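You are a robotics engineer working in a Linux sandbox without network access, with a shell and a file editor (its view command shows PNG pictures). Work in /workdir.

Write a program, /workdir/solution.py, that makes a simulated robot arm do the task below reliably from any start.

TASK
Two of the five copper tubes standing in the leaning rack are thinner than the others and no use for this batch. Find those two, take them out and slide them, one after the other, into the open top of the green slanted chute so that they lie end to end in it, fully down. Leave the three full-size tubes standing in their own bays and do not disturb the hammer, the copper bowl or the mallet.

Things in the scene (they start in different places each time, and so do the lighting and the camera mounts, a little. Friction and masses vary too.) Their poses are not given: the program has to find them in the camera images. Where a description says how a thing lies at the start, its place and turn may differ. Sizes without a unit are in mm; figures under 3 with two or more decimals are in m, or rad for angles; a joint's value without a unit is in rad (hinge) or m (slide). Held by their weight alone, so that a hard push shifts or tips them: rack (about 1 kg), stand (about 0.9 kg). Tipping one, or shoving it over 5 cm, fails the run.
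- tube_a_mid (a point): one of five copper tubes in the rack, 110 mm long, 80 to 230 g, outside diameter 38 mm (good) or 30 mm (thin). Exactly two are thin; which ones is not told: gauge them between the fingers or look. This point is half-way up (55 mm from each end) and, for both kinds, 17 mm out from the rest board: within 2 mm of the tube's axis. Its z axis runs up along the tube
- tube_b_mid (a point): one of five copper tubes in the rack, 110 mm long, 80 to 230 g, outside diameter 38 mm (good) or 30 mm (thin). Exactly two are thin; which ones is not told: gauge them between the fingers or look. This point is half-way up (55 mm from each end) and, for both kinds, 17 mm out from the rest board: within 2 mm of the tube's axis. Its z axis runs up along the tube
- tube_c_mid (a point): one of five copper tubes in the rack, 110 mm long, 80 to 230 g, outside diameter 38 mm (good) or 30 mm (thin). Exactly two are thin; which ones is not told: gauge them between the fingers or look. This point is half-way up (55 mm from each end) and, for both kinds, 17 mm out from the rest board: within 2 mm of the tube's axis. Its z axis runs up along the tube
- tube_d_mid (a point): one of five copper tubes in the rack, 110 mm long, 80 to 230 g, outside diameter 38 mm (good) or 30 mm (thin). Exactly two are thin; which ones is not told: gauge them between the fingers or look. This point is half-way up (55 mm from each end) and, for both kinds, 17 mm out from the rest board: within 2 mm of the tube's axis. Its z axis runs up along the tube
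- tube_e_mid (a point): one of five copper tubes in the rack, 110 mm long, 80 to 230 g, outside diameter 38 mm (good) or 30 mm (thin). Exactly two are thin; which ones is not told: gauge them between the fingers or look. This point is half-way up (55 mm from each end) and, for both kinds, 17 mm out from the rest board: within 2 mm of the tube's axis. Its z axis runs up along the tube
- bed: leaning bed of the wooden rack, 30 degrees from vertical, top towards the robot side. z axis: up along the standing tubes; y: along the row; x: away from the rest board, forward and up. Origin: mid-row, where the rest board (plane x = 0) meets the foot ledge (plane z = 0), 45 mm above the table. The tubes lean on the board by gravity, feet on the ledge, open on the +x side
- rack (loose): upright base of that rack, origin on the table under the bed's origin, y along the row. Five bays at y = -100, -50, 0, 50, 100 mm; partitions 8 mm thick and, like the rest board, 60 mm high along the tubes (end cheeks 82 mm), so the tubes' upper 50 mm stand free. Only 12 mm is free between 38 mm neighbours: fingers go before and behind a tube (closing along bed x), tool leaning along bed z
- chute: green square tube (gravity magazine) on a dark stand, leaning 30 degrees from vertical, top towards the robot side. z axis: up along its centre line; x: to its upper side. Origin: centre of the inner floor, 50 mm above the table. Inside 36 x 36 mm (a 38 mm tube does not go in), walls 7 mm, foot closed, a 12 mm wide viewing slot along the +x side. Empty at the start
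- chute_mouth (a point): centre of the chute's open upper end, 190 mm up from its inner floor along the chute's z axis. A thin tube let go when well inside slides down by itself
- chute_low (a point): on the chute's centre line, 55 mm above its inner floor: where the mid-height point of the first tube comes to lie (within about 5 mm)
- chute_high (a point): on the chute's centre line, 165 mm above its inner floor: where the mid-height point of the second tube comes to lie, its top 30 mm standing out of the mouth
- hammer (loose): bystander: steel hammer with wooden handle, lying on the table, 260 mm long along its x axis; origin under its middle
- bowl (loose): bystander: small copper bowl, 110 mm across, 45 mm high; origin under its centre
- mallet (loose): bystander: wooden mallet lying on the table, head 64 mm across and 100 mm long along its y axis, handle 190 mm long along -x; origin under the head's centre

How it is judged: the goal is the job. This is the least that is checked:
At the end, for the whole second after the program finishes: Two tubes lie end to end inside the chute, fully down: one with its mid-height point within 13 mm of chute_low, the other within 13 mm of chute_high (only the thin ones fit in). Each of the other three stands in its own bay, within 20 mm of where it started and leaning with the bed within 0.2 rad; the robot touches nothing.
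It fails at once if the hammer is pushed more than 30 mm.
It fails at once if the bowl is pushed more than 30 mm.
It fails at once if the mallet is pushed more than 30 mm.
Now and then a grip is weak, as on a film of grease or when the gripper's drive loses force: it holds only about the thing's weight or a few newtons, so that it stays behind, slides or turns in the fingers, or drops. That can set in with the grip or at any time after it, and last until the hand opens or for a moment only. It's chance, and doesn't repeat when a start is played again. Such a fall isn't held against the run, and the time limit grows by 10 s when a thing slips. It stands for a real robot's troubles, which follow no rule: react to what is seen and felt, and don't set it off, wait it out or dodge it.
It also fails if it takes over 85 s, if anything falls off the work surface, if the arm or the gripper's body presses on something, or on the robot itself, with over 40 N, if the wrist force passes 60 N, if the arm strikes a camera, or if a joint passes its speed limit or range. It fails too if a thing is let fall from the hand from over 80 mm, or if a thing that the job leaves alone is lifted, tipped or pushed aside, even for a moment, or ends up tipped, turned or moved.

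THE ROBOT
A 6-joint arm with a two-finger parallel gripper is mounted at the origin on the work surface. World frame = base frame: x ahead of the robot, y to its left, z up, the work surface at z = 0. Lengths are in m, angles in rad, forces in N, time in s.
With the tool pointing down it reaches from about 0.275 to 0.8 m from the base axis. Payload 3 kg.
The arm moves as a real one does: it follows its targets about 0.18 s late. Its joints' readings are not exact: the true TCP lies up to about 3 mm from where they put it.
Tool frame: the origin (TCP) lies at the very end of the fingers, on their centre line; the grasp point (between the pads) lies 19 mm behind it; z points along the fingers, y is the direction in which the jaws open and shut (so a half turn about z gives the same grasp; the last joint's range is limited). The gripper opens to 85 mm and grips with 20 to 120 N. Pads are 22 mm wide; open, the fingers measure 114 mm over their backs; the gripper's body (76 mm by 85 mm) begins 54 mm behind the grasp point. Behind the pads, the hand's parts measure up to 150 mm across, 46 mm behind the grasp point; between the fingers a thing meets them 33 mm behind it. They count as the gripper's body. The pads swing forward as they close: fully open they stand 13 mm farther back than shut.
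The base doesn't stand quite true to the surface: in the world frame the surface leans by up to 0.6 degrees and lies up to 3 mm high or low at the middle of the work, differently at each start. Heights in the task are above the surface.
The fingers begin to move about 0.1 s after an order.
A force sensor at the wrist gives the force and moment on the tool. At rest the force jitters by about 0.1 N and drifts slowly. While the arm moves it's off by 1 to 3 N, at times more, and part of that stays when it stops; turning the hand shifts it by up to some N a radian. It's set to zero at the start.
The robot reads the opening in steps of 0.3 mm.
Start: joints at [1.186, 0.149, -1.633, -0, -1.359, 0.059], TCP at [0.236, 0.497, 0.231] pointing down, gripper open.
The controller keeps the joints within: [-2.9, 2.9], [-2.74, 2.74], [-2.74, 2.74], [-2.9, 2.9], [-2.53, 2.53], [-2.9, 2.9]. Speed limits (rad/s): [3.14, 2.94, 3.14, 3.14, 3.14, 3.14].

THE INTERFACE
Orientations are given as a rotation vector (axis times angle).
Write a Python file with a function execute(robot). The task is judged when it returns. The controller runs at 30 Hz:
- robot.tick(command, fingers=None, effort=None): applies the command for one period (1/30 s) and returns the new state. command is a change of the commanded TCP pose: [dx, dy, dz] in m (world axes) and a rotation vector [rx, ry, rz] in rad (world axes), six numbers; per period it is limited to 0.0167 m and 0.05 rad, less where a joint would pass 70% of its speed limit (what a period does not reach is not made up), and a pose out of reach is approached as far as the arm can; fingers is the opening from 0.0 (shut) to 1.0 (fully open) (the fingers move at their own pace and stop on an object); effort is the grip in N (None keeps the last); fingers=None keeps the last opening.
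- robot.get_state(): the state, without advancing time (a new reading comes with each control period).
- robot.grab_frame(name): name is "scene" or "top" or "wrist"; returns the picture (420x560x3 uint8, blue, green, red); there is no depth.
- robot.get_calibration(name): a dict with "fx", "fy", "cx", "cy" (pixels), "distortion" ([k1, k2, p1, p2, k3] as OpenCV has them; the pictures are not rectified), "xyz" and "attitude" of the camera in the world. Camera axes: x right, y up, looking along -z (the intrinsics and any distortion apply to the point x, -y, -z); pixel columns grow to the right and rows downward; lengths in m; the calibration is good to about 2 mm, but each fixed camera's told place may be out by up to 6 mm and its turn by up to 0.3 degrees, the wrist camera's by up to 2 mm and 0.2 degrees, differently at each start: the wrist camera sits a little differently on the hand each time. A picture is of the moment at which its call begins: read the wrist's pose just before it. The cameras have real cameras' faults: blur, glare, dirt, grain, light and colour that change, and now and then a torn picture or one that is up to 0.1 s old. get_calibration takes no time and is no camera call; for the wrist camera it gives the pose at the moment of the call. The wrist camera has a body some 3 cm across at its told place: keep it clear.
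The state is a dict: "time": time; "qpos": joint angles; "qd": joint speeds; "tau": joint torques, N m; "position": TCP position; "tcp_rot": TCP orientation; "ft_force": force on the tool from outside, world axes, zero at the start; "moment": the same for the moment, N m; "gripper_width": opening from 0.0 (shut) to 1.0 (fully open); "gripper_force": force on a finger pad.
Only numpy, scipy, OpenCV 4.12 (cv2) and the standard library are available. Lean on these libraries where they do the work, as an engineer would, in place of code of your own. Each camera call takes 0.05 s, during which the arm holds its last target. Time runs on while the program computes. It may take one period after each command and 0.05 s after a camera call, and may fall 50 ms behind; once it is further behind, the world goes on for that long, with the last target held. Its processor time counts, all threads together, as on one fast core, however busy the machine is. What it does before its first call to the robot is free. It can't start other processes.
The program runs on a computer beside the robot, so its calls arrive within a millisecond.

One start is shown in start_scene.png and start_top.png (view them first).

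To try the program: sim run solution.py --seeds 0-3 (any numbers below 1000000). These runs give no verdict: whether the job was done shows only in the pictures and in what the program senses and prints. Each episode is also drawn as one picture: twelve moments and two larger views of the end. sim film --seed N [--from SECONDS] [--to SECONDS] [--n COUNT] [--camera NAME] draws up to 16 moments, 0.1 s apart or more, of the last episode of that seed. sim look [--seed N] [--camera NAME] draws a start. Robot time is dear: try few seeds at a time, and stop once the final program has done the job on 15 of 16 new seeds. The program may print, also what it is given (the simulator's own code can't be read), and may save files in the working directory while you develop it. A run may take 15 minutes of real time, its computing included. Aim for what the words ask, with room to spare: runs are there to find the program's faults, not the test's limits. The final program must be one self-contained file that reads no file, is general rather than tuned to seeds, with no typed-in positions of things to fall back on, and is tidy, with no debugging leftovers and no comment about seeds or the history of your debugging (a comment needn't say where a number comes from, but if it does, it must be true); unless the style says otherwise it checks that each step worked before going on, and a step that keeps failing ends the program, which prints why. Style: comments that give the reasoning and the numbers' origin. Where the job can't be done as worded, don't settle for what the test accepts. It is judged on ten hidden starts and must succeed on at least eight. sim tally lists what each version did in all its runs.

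View /workdir/start_scene.png

View /workdir/start_top.png

```bash
cd /workdir; ls -la; sim --help; sim run --help; sim look --help; sim film --help; nproc; python3 -c "import cv2,scipy,numpy;print(cv2.__version__,scipy.__version__,numpy.__version__)"
```

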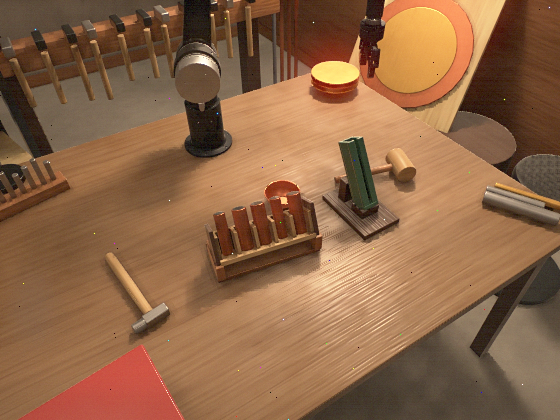

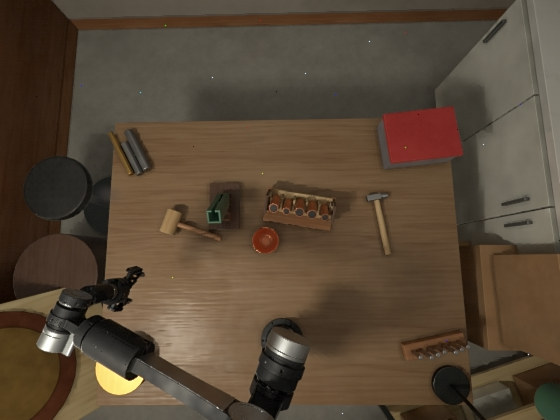

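```text
total 660
drwxr-xr-x  3 agent agent   4096 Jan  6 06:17 .
drwxr-xr-x 23 root  root    4096 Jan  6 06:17 ..
drwxr-xr-x  2 agent agent   4096 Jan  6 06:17 pics
-rw-r--r--  1 agent agent 407310 Jan  1  1970 start_scene.png
-rw-r--r--  1 agent agent 251575 Jan  1  1970 start_top.png
usage: sim [-h] {run,look,film,tally} ...

positional arguments:
  {run,look,film,tally}

options:
  -h, --help            show this help message and exit
usage: sim run [-h] [--seeds SEEDS] [--film] program

positional arguments:
  program

options:
  -h, --help     show this help message and exit
  --seeds SEEDS
  --film
usage: sim look [-h] [--seed SEED] [--camera CAMERA]

options:
  -h, --help       show this help message and exit
  --seed SEED
  --camera CAMERA
usage: sim film [-h] [--seed SEED] [--from START] [--to STOP] [--n N]
                [--camera CAMERA]

options:
  -h, --help       show this help message and exit
  --seed SEED
  --from START
  --to STOP
  --n N
  --camera CAMERA
4
4.12.0 1.16.1 2.3.5
```

```bash
cd /workdir; for s in 1 2 3 4 5 6; do sim look --seed $s; done; sim look --seed 1 --camera wrist; ls pics
cat > probe.py <<'E'
import numpy as np, cv2
def execute(robot):
    print(robot.get_state())
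    for c in ("scene","top","wrist"):
        print(c, robot.get_calibration(c))
E
sim run probe.py --seeds 0
```

```text
picture: /workdir/pics/look_1.png
picture: /workdir/pics/look_2.png
picture: /workdir/pics/look_3.png
picture: /workdir/pics/look_4.png
picture: /workdir/pics/look_5.png
picture: /workdir/pics/look_6.png
picture: /workdir/pics/look_7.png
look_1.png
look_2.png
look_3.png
look_4.png
look_5.png
look_6.png
look_7.png
seed 0: ran (1.3 s)
  peaks (forces smoothed over 0.04 s; joint_speed as a share of its limit): {'wrist_N': 0.03, 'joint_speed': 0.0}
  printed:
    {'time': 0.0, 'qpos': array([ 1.18588706e+00,  1.49600281e-01, -1.63351491e+00,  8.55666642e-05,
           -1.35949647e+00,  5.88622764e-02]), 'qd': array([ 0.00083693, -0.00046095, -0.00264573, -0.00085268,  0.00039574,
           -0.00067678]), 'tau': array([-3.24029591e-02, -3.47509024e+01,  2.52864499e+01, -6.99377024e-01,
           -2.34590256e-02,  2.37320480e-03]), 'position': array([0.23603363, 0.49651846, 0.23076728]), 'tcp_rot': array([ 2.65542275e+00,  1.67780433e+00, -1.37689265e-03]), 'ft_force': array([0., 0., 0.]), 'moment': array([-3.78508045e-05, -5.32572912e-04,  3.22158893e-04]), 'gripper_force': 0.0, 'gripper_width': 0.9999765807962527}
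    scene {'fx': 428.39124999999996, 'fy': 428.39124999999996, 'cx': 276.79625000000004, 'cy': 189.97875, 'distortion': array([0., 0., 0., 0., 0.]), 'xyz': array([ 1.19455815, -0.42463782,  0.91377854]), 'attitude': array([0.751201  , 0.41975263, 0.97941975])}
    top {'fx': 305.5616666666667, 'fy': 305.5616666666667, 'cx': 277.63916666666665, 'cy': 214.47, 'distortion': array([0., 0., 0., 0., 0.]), 'xyz': array([ 0.33939959, -0.01349729,  1.27675845]), 'attitude': array([ 0.10769183, -0.10274735, -1.57579529])}
    wrist {'fx': 370.06666666666666, 'fy': 370.06666666666666, 'cx': 279.15, 'cy': 204.13333333333333, 'distortion': array([0.0232, 0.    , 0.    , 0.    , 0.    ]), 'xyz': array([0.24518328, 0.5730753 , 0.37287267]), 'attitude': array([-0.29043643,  0.06584823, -0.44075426])}
1 run
```

```bash
cd /workdir; python3 -c "
import cv2,numpy as np
ims=[cv2.imread(f'pics/look_{i}.png') for i in range(1,8)]
print([i.shape for i in ims])
cv2.imwrite('m.png',np.vstack([np.hstack(ims[i:i+2]) for i in (0,2,4)]))
"; ls pics
```

View /workdir/m.png

View /workdir/pics/look_7.png

```text
[(420, 560, 3), (420, 560, 3), (420, 560, 3), (420, 560, 3), (420, 560, 3), (420, 560, 3), (420, 560, 3)]
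look_1.png
look_2.png
look_3.png
look_4.png
look_5.png
look_6.png
look_7.png
```

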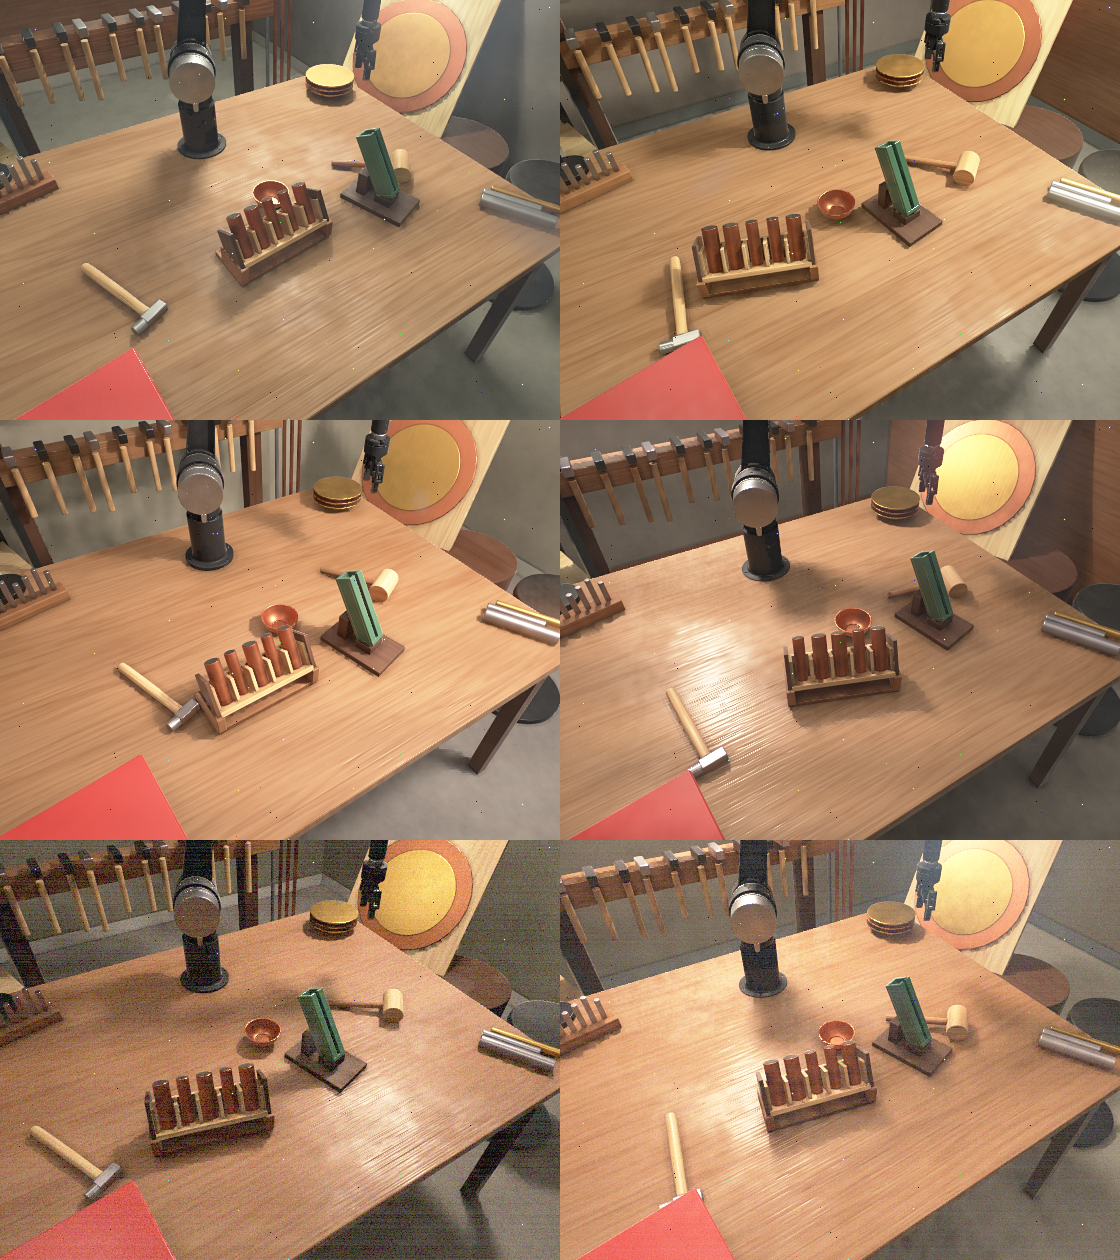

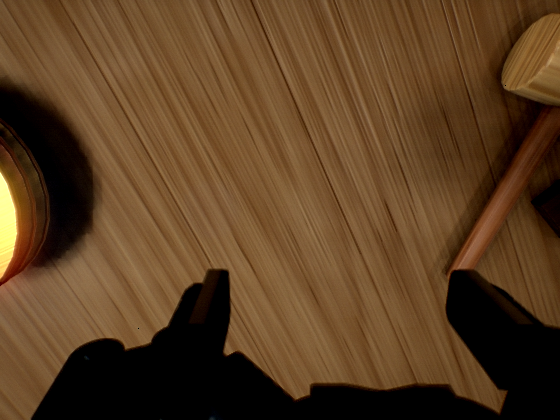

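```bash
cd /workdir; mkdir -p data; cat > probe.py <<'E'
import numpy as np, cv2, pickle
from scipy.spatial.transform import Rotation as Ro
def execute(robot):
    s=robot.get_state()
    P=[s['position'].copy(), Ro.from_rotvec(s['tcp_rot'])]
    out=[];log=[]
    def snap(c,tag):
        s=robot.get_state(); cal=robot.get_calibration(c); out.append((tag,c,robot.grab_frame(c),cal,s))
    def move(p,R,T,f=None):
        n=int(T*30); p0,R0=P; rv=(R*R0.inv()).as_rotvec(); last=0
        for i in range(1,n+1):
            u=i/n; u=u*u*(3-2*u)
            log.append(robot.tick(np.r_[(p-p0)*(u-last),rv*(u-last)],f)); last=u
        P[:]=[p,R]
        for i in range(15): log.append(robot.tick(np.zeros(6),f))
        print(np.round(log[-1]['position']-p,4), np.round(log[-1]['qpos'],2), np.round(log[-1]['ft_force'],2))
    for k in range(3):
        snap('top','t');snap('scene','s')
    t=np.radians(30)
    z=np.array([np.sin(t),0,-np.cos(t)]); x=np.array([0,1.,0]); R=Ro.from_matrix(np.c_[x,np.cross(z,x),z])
    move(np.array([0.40,0.16,0.33]),R,2.5); snap('wrist','c1')
    move(np.array([0.42,-0.12,0.27]),R,2); snap('wrist','r1')
    x=np.array([np.cos(t),0,np.sin(t)]); R=Ro.from_matrix(np.c_[x,np.cross(z,x),z])
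    move(np.array([0.40,-0.08,0.27]),R,2); snap('wrist','r2')
    move(np.array([0.40,-0.08,0.27]),R,1,30/85); snap('wrist','r3')
    key=int(abs(robot.get_calibration('top')['xyz'][0])*1e7)%100000
    print(key)
    pickle.dump((out,log),open(f'data/p_{key}.pkl','wb'))
E
sim run probe.py --seeds 0-5
```

```text
seed 0: ran (11.3 s)
  peaks (forces smoothed over 0.04 s; joint_speed as a share of its limit): {'wrist_N': 0.61, 'joint_speed': 0.4}
  printed:
    [0.0002 0.0001 0.0008] [ 0.69 -0.61 -2.19 -0.35 -1.17 -0.81] [-2.   -0.07 -0.85]
    [-0.0001  0.0005  0.0003] [-0.32 -0.61 -2.26  0.19 -1.01 -1.95] [-2.16 -0.04 -0.8 ]
    [0.0007 0.     0.0011] [-0.19 -0.73 -2.33  0.11 -1.03 -0.23] [ 4.   -4.48  3.26]
    [0.0001 0.0003 0.0005] [-0.19 -0.73 -2.33  0.11 -1.04 -0.23] [ 4.07 -4.26  3.13]
    93995
seed 1: ran (11.3 s)
  peaks (forces smoothed over 0.04 s; joint_speed as a share of its limit): {'wrist_N': 0.59, 'joint_speed': 0.4}
  printed:
    [0.0003 0.0001 0.0008] [ 0.69 -0.61 -2.19 -0.35 -1.17 -0.81] [-0.97  1.38  1.34]
    [-0.0001  0.0005  0.0004] [-0.32 -0.61 -2.26  0.19 -1.01 -1.95] [-0.91  1.47  1.37]
    [0.0007 0.     0.0011] [-0.19 -0.73 -2.33  0.11 -1.03 -0.23] [-5.11 -0.36 -1.04]
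    [0.0001 0.0003 0.0006] [-0.19 -0.73 -2.33  0.11 -1.04 -0.23] [-5.52 -0.26 -1.16]
    15234
seed 2: ran (11.3 s)
  peaks (forces smoothed over 0.04 s; joint_speed as a share of its limit): {'wrist_N': 0.59, 'joint_speed': 0.4}
  printed:
    [0.0003 0.0001 0.0008] [ 0.69 -0.61 -2.19 -0.35 -1.17 -0.81] [-0.11  0.31  0.65]
    [-0.0001  0.0005  0.0004] [-0.32 -0.61 -2.26  0.19 -1.01 -1.95] [-0.51  0.26  0.78]
    [0.0008 0.     0.0011] [-0.19 -0.73 -2.33  0.11 -1.03 -0.23] [-1.35 -0.85 -0.08]
    [0.0001 0.0003 0.0005] [-0.19 -0.73 -2.33  0.11 -1.04 -0.23] [-1.46 -0.9  -0.18]
    97601
seed 3: ran (11.3 s)
  peaks (forces smoothed over 0.04 s; joint_speed as a share of its limit): {'wrist_N': 0.51, 'joint_speed': 0.4}
  printed:
    [0.0002 0.0001 0.0008] [ 0.69 -0.61 -2.19 -0.35 -1.17 -0.81] [-0.38  0.03 -0.15]
    [-0.0001  0.0005  0.0004] [-0.32 -0.61 -2.26  0.19 -1.01 -1.95] [-0.39  0.33 -0.11]
    [0.0007 0.     0.0011] [-0.19 -0.73 -2.33  0.11 -1.03 -0.23] [ 0.02 -1.74  0.53]
    [0.0001 0.0003 0.0005] [-0.19 -0.73 -2.33  0.11 -1.04 -0.23] [ 0.11 -1.37  0.28]
    32339
seed 4: ran (11.3 s)
  peaks (forces smoothed over 0.04 s; joint_speed as a share of its limit): {'wrist_N': 0.5, 'joint_speed': 0.4}
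  printed:
    [0.0003 0.0001 0.0008] [ 0.69 -0.61 -2.19 -0.35 -1.17 -0.81] [ 0.6  -0.75 -0.59]
    [-0.0001  0.0005  0.0004] [-0.32 -0.61 -2.26  0.19 -1.01 -1.95] [ 0.22 -0.64 -1.02]
    [0.0008 0.     0.0011] [-0.19 -0.73 -2.33  0.11 -1.03 -0.23] [-0.65  3.35 -1.58]
    [0.0001 0.0002 0.0006] [-0.19 -0.73 -2.33  0.11 -1.04 -0.23] [-0.29  2.82 -1.61]
    9663
seed 5: ran (11.3 s)
  peaks (forces smoothed over 0.04 s; joint_speed as a share of its limit): {'wrist_N': 0.59, 'joint_speed': 0.4}
  printed:
    [0.0002 0.0001 0.0008] [ 0.69 -0.61 -2.19 -0.35 -1.17 -0.81] [-2.97 -0.68 -1.04]
    [-0.0001  0.0005  0.0004] [-0.32 -0.61 -2.26  0.19 -1.01 -1.95] [-2.6  -1.01 -1.18]
    [0.0007 0.     0.0011] [-0.19 -0.73 -2.33  0.11 -1.03 -0.23] [ 0.08 -0.68 -0.11]
    [0.0001 0.0003 0.0006] [-0.19 -0.73 -2.33  0.11 -1.04 -0.23] [ 0.21 -0.77  0.38]
    27912
seed 0 drawn, picture: /workdir/pics/film_7_0.png
seed 1 drawn, picture: /workdir/pics/film_7_1.png
seed 2 drawn, picture: /workdir/pics/film_7_2.png
seed 3 drawn, picture: /workdir/pics/film_7_3.png
seed 4 drawn, picture: /workdir/pics/film_7_4.png
seed 5 drawn, picture: /workdir/pics/film_7_5.png
6 run
```

```bash
cd /workdir; cat > v.py <<'E'
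import cv2,numpy as np,pickle
keys=[93995,15234,97601,32339,9663,27912]
D=[pickle.load(open(f'data/p_{k}.pkl','rb'))[0] for k in keys]
rows=[np.hstack([o[2] for o in d if o[0] in('c1','r1','r3')]) for d in D]
cv2.imwrite('m.png',np.vstack(rows[:3]));cv2.imwrite('m2.png',np.vstack(rows[3:]))
t=[cv2.resize(d[0][2][140:290,150:400],None,fx=3,fy=3,interpolation=cv2.INTER_CUBIC) for d in D]
cv2.imwrite('m3.png',np.vstack([np.hstack(t[i:i+2]) for i in (0,2,4)]))
from scipy.spatial.transform import Rotation as Ro
for d in D:
  for o in d[6:8]:
    s=o[4];c=o[3];R=Ro.from_rotvec(s['tcp_rot'])
    print(R.inv().apply(c['xyz']-s['position']).round(4),(R.inv()*Ro.from_rotvec(c['attitude'])).as_matrix().round(3).tolist(),c['fx'],c['cx'],c['cy'],c['distortion'])
E
python3 v.py
```

View /workdir/m.png

View /workdir/m2.png

View /workdir/m3.png

```text
[ 0.0729 -0.0246 -0.1422] [[-0.0, 0.957, 0.29], [1.0, 0.0, 0.0], [0.0, 0.29, -0.957]] 370.06666666666666 279.15 204.13333333333333 [0.0232 0.     0.     0.     0.    ]
[ 0.0729 -0.0246 -0.1422] [[-0.0, 0.957, 0.29], [1.0, 0.0, 0.0], [0.0, 0.29, -0.957]] 370.06666666666666 279.15 204.13333333333333 [0.0232 0.     0.     0.     0.    ]
[ 0.0729 -0.0246 -0.1422] [[-0.0, 0.957, 0.29], [1.0, 0.0, 0.0], [0.0, 0.29, -0.957]] 370.06666666666666 279.15 204.13333333333333 [0.0232 0.     0.     0.     0.    ]
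[ 0.0729 -0.0246 -0.1422] [[-0.0, 0.957, 0.29], [1.0, 0.0, 0.0], [0.0, 0.29, -0.957]] 370.06666666666666 279.15 204.13333333333333 [0.0232 0.     0.     0.     0.    ]
[ 0.0729 -0.0246 -0.1422] [[-0.0, 0.957, 0.29], [1.0, 0.0, 0.0], [0.0, 0.29, -0.957]] 370.06666666666666 279.15 204.13333333333333 [0.0232 0.     0.     0.     0.    ]
[ 0.0729 -0.0246 -0.1422] [[-0.0, 0.957, 0.29], [1.0, 0.0, 0.0], [0.0, 0.29, -0.957]] 370.06666666666666 279.15 204.13333333333333 [0.0232 0.     0.     0.     0.    ]
[ 0.0729 -0.0246 -0.1422] [[-0.0, 0.957, 0.29], [1.0, 0.0, 0.0], [0.0, 0.29, -0.957]] 370.06666666666666 279.15 204.13333333333333 [0.0232 0.     0.     0.     0.    ]
[ 0.0729 -0.0246 -0.1422] [[-0.0, 0.957, 0.29], [1.0, 0.0, 0.0], [0.0, 0.29, -0.957]] 370.06666666666666 279.15 204.13333333333333 [0.0232 0.     0.     0.     0.    ]
[ 0.0729 -0.0246 -0.1422] [[-0.0, 0.957, 0.29], [1.0, 0.0, 0.0], [0.0, 0.29, -0.957]] 370.06666666666666 279.15 204.13333333333333 [0.0232 0.     0.     0.     0.    ]
[ 0.0729 -0.0246 -0.1422] [[-0.0, 0.957, 0.29], [1.0, 0.0, 0.0], [0.0, 0.29, -0.957]] 370.06666666666666 279.15 204.13333333333333 [0.0232 0.     0.     0.     0.    ]
[ 0.0729 -0.0246 -0.1422] [[-0.0, 0.957, 0.29], [1.0, 0.0, 0.0], [0.0, 0.29, -0.957]] 370.06666666666666 279.15 204.13333333333333 [0.0232 0.     0.     0.     0.    ]
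[ 0.0729 -0.0246 -0.1422] [[-0.0, 0.957, 0.29], [1.0, 0.0, 0.0], [0.0, 0.29, -0.957]] 370.06666666666666 279.15 204.13333333333333 [0.0232 0.     0.     0.     0.    ]
```

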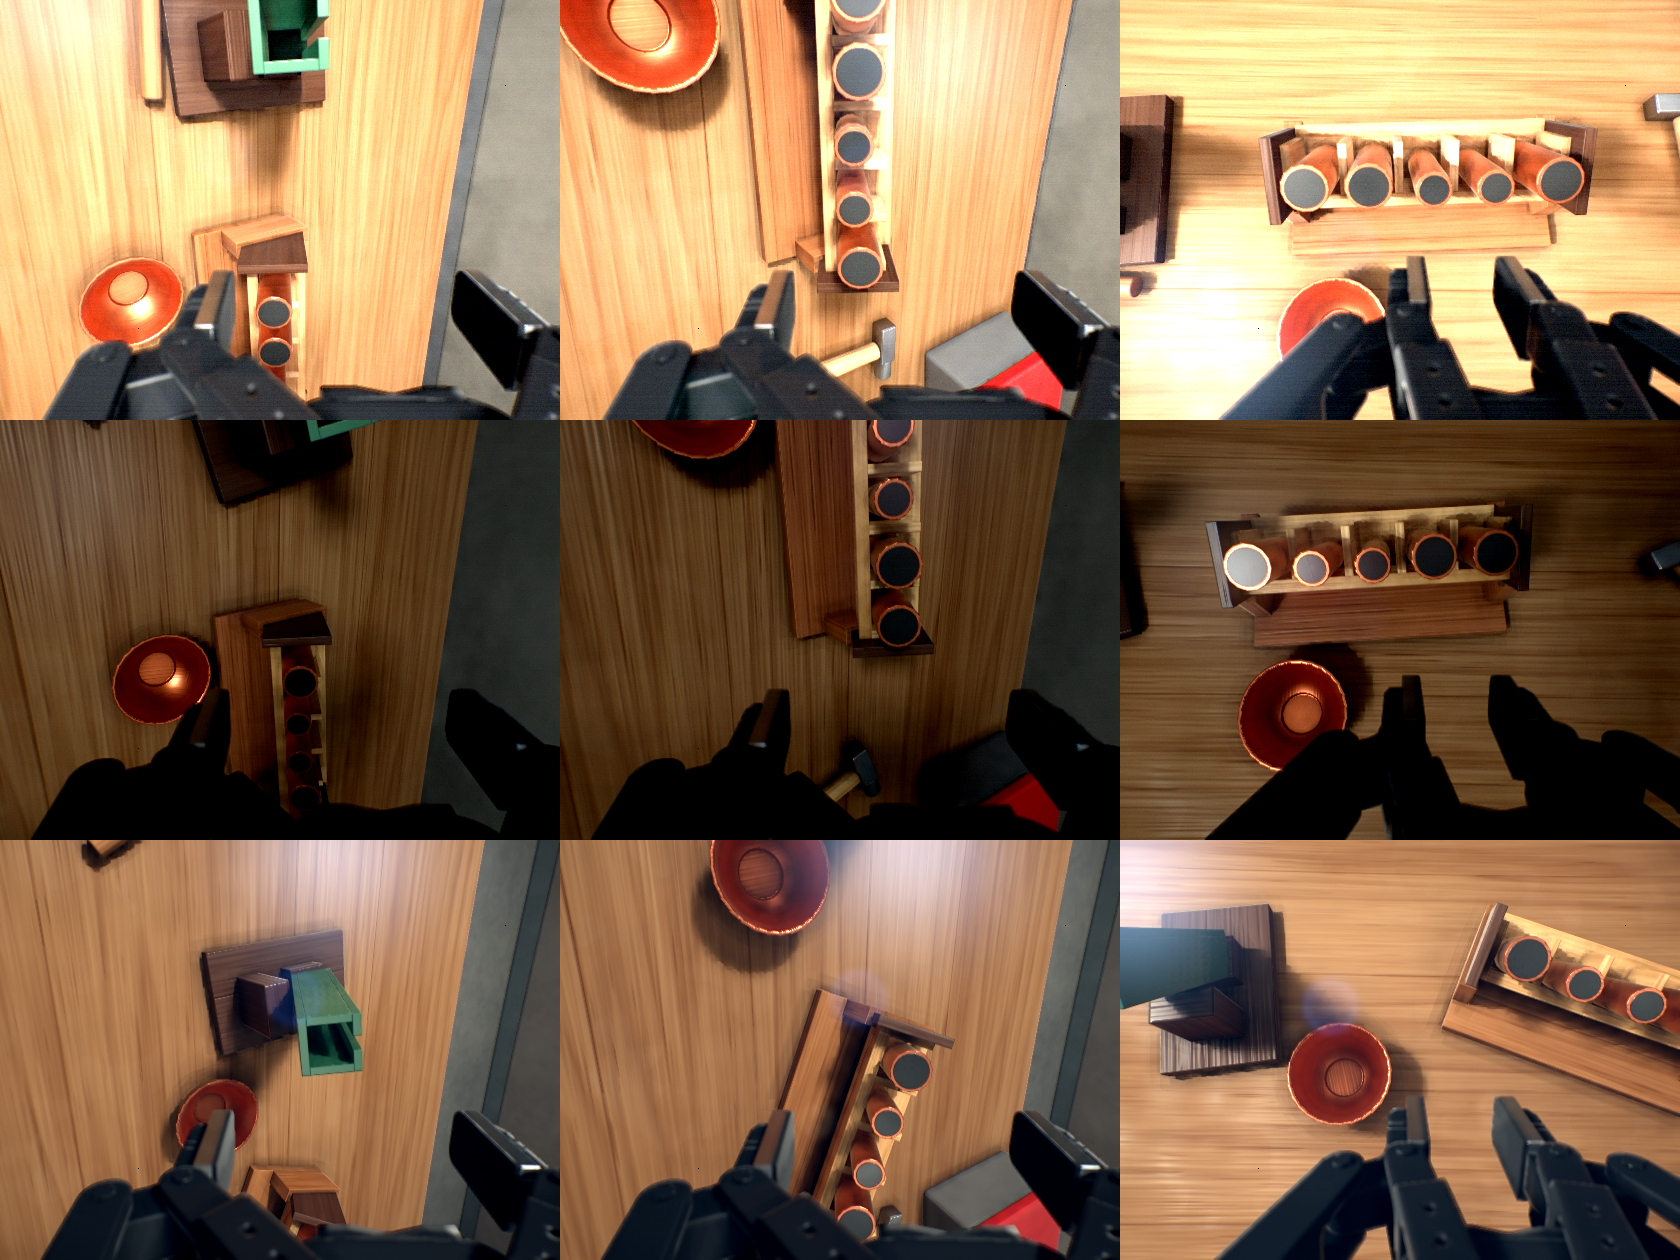

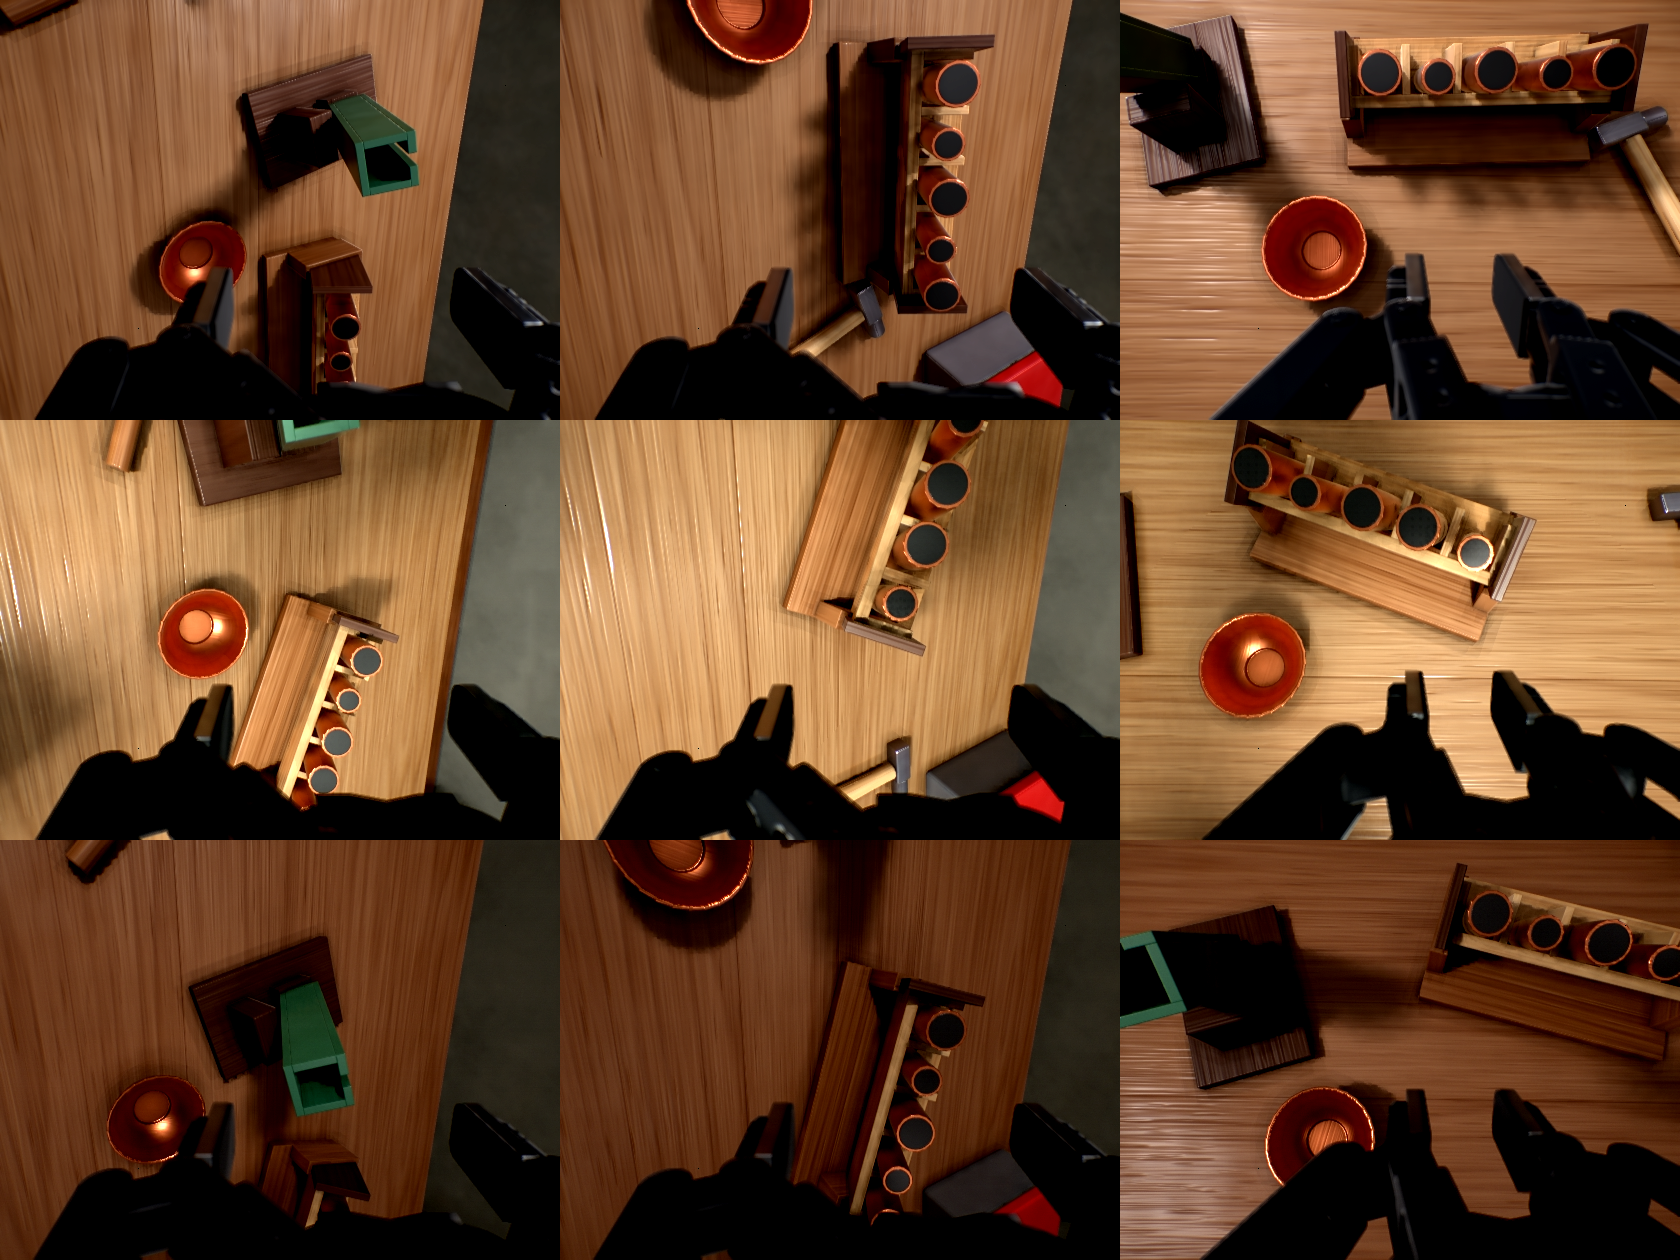

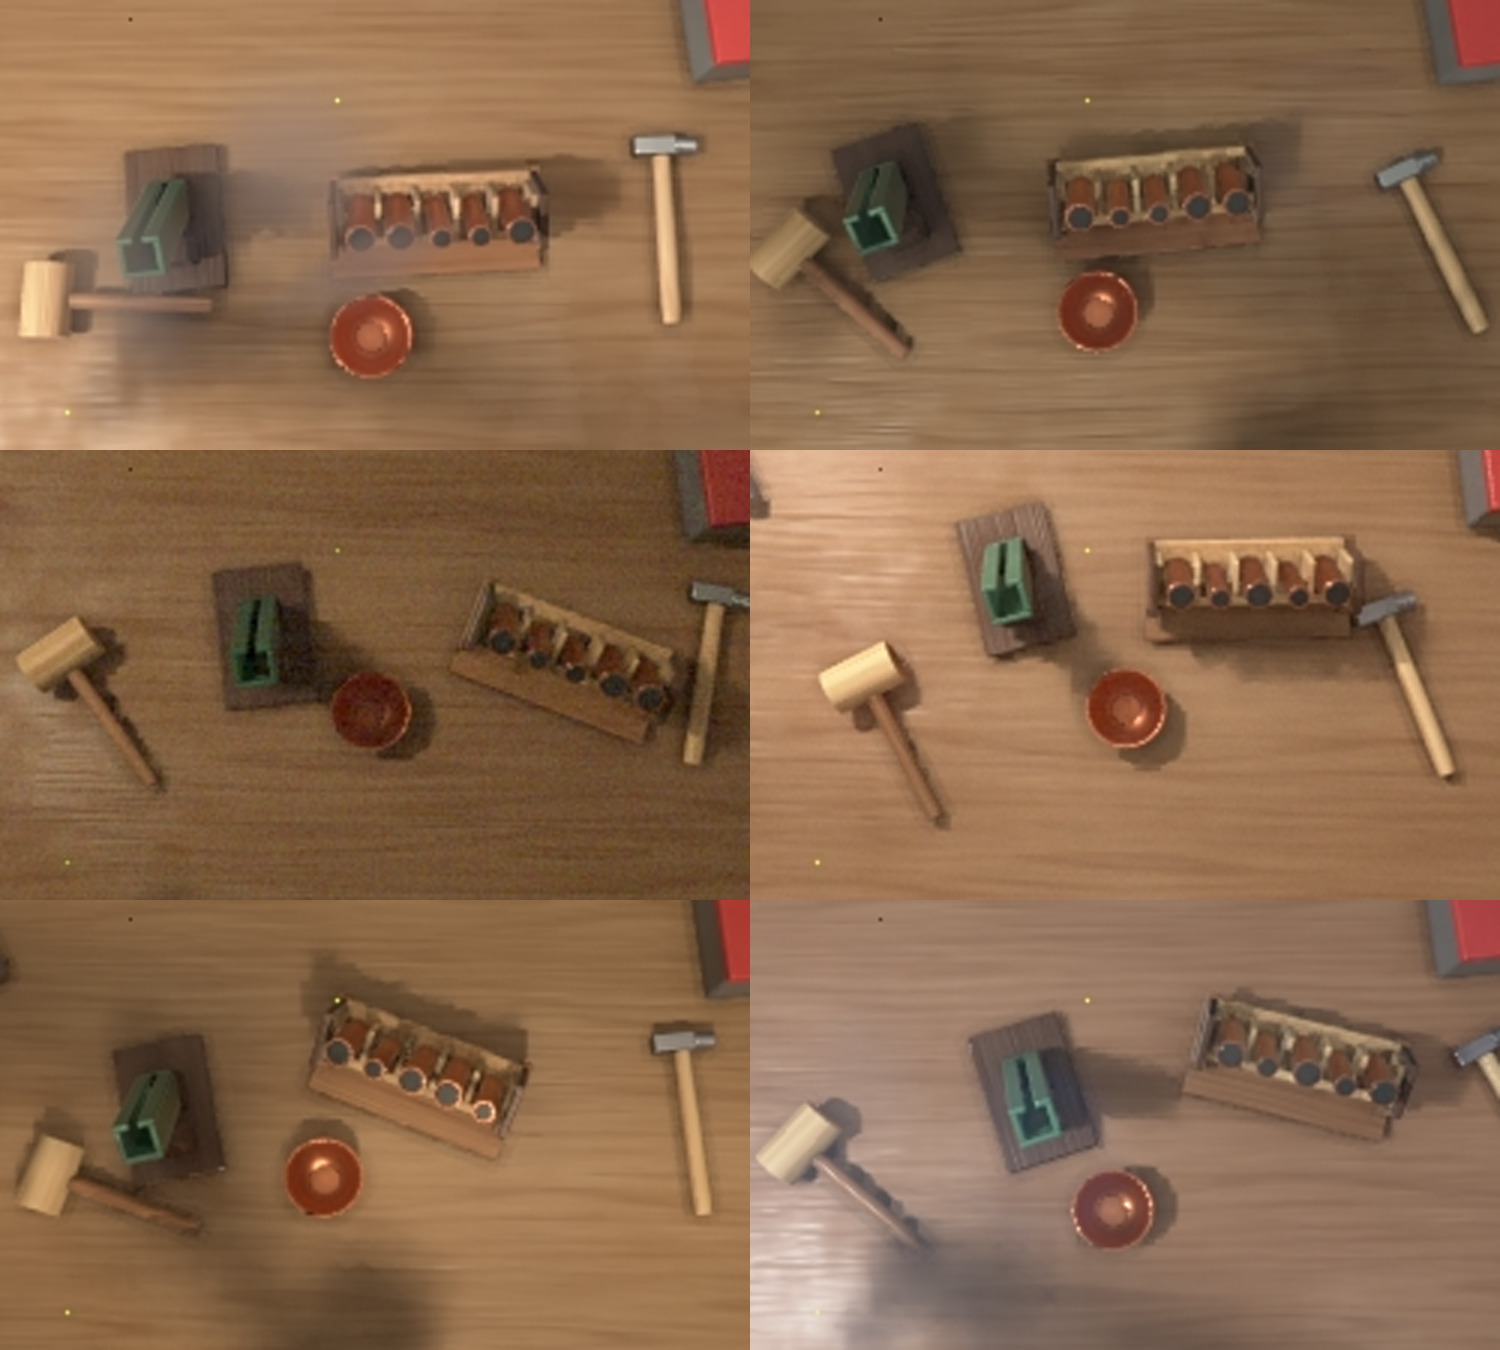

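```bash
cd /workdir; cat > k.py <<'E'
import numpy as np,pickle
from scipy.spatial.transform import Rotation as Ro
from scipy.optimize import least_squares
np.set_printoptions(precision=4,suppress=True,linewidth=160)
out,log=pickle.load(open('data/p_93995.pkl','rb'))
for s in log[70:90:2]+log[-50::4]: print(round(s['time'],2),s['position'],s['ft_force'],s['moment'],round(s['gripper_width'],3),round(s['gripper_force'],2))
Q=np.array([s['qpos'] for s in log[::4]]);P=np.array([s['position'] for s in log[::4]]);R=Ro.from_rotvec([s['tcp_rot'] for s in log[::4]])
def fk(q,p,sg):
    T=Ro.identity(len(q));x=np.zeros((len(q),3))
    offs=[[0,0,p[0]],[p[6],0,0],[p[7],p[8],p[1]],[p[2],0,p[3]],[0,0,0],[0,0,0]]
    for i,a in enumerate('zyyzyz'):
        x=x+T.apply(offs[i]);T=T*Ro.from_euler(a,sg[i]*q[:,i])
    return x+T.apply([0,0,p[4]]),T*Ro.from_euler('z',p[5])
import itertools
res=[]
for sg in itertools.product([1],[1,-1],[1,-1],[1,-1],[1,-1],[1,-1]):
    def f(p):
        x,T=fk(Q,p,sg);return np.r_[(x-P).ravel(),(T*R.inv()).as_rotvec().ravel()*.3]
    r=least_squares(f,[.2,.4,0,.4,.25,0.1,0,0,0]);res.append((r.cost,sg,r.x))
for r in sorted(res,key=lambda r:r[0])[:3]:print(r)
E
python3 k.py
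```

```text
2.67 [0.3923 0.1747 0.327 ] [-2.0598 -0.0903 -0.9264] [-0.0034  0.3874  0.0068] 1.0 0.0
2.73 [0.3951 0.1691 0.3288] [-1.3483  0.598  -2.0696] [-0.0225  0.3936 -0.0058] 1.0 0.0
2.8 [0.3973 0.1648 0.3301] [-1.3527 -0.1993 -1.6097] [-0.0156  0.3991 -0.0046] 1.0 0.0
2.87 [0.399  0.1619 0.3311] [-2.0826 -0.7716 -0.429 ] [-0.0187  0.3964 -0.0031] 1.0 0.0
2.93 [0.4    0.1602 0.3315] [-1.9136  0.126  -0.6487] [-0.0068  0.3972 -0.0031] 1.0 0.0
3.0 [0.4005 0.1594 0.3315] [-2.2896 -0.6282 -0.5751] [-0.0038  0.4048  0.0036] 1.0 0.0
3.07 [0.4006 0.1594 0.3313] [-2.0332  0.2519 -0.7006] [-0.0013  0.3955  0.0112] 1.0 0.0
3.13 [0.4004 0.1598 0.331 ] [-2.155   0.1513 -1.0167] [-0.0066  0.4103  0.0036] 1.0 0.0
3.2 [0.4003 0.1599 0.3309] [-2.1471 -0.1796 -0.8092] [-0.0027  0.4077  0.0093] 1.0 0.0
3.27 [0.4003 0.16   0.3308] [-1.9151  0.0267 -0.639 ] [-0.0062  0.3995  0.0061] 1.0 0.0
8.27 [ 0.4012 -0.0806  0.2714] [ 4.1307 -4.1456  2.9606] [-0.0945  0.167  -0.1201] 1.0 0.0
8.4 [ 0.4007 -0.08    0.2711] [ 4.0013 -4.4843  3.2563] [-0.0983  0.1547 -0.1197] 1.0 0.0
8.58 [ 0.4004 -0.0797  0.2708] [ 4.1229 -4.104   2.7495] [-0.0975  0.1541 -0.1169] 0.961 0.0
8.72 [ 0.4003 -0.0797  0.2707] [ 4.087  -4.3302  3.2006] [-0.0949  0.1609 -0.1136] 0.749 0.0
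8.85 [ 0.4002 -0.0797  0.2706] [ 4.0565 -4.2112  2.8745] [-0.0911  0.1572 -0.1176] 0.514 0.0
8.98 [ 0.4002 -0.0797  0.2706] [ 3.9592 -4.3525  3.1358] [-0.0917  0.1534 -0.1187] 0.353 0.0
9.12 [ 0.4001 -0.0797  0.2706] [ 4.0338 -4.3901  2.9021] [-0.1004  0.1627 -0.1203] 0.353 0.0
9.25 [ 0.4001 -0.0797  0.2705] [ 3.993  -4.2549  3.0921] [-0.0971  0.1685 -0.1147] 0.353 0.0
9.38 [ 0.4001 -0.0798  0.2705] [ 4.1531 -4.1413  2.9343] [-0.095   0.1505 -0.1185] 0.353 0.0
9.52 [ 0.4001 -0.0798  0.2705] [ 4.0038 -4.3661  2.9617] [-0.0964  0.1616 -0.1192] 0.353 0.0
9.65 [ 0.4001 -0.0797  0.2705] [ 4.0046 -4.4178  3.1186] [-0.099   0.1605 -0.1132] 0.353 0.0
9.78 [ 0.4001 -0.0797  0.2705] [ 4.0161 -4.3271  2.9573] [-0.0915  0.1602 -0.1216] 0.353 0.0
9.92 [ 0.4001 -0.0798  0.2705] [ 4.0056 -4.2617  3.0334] [-0.0977  0.1526 -0.1201] 0.353 0.0
(np.float64(0.0012472001434033718), (1, 1, -1, 1, -1, 1), array([ 0.3419,  0.4248,  0.0397,  0.8593,  0.3143,  3.1416, -0.2586, -0.0812, -0.0314]))
(np.float64(0.5791449615329676), (1, 1, -1, -1, -1, 1), array([-0.1934, -0.0522, -0.4239,  1.0057, -0.2784, -3.1367, -0.3622, -0.1866, -0.0326]))
(np.float64(0.5928020088949796), (1, 1, 1, -1, 1, 1), array([ 0.1364,  0.0493,  0.4279,  0.2662,  0.301 , -3.1521,  0.0884,  0.7721, -0.0319]))
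```

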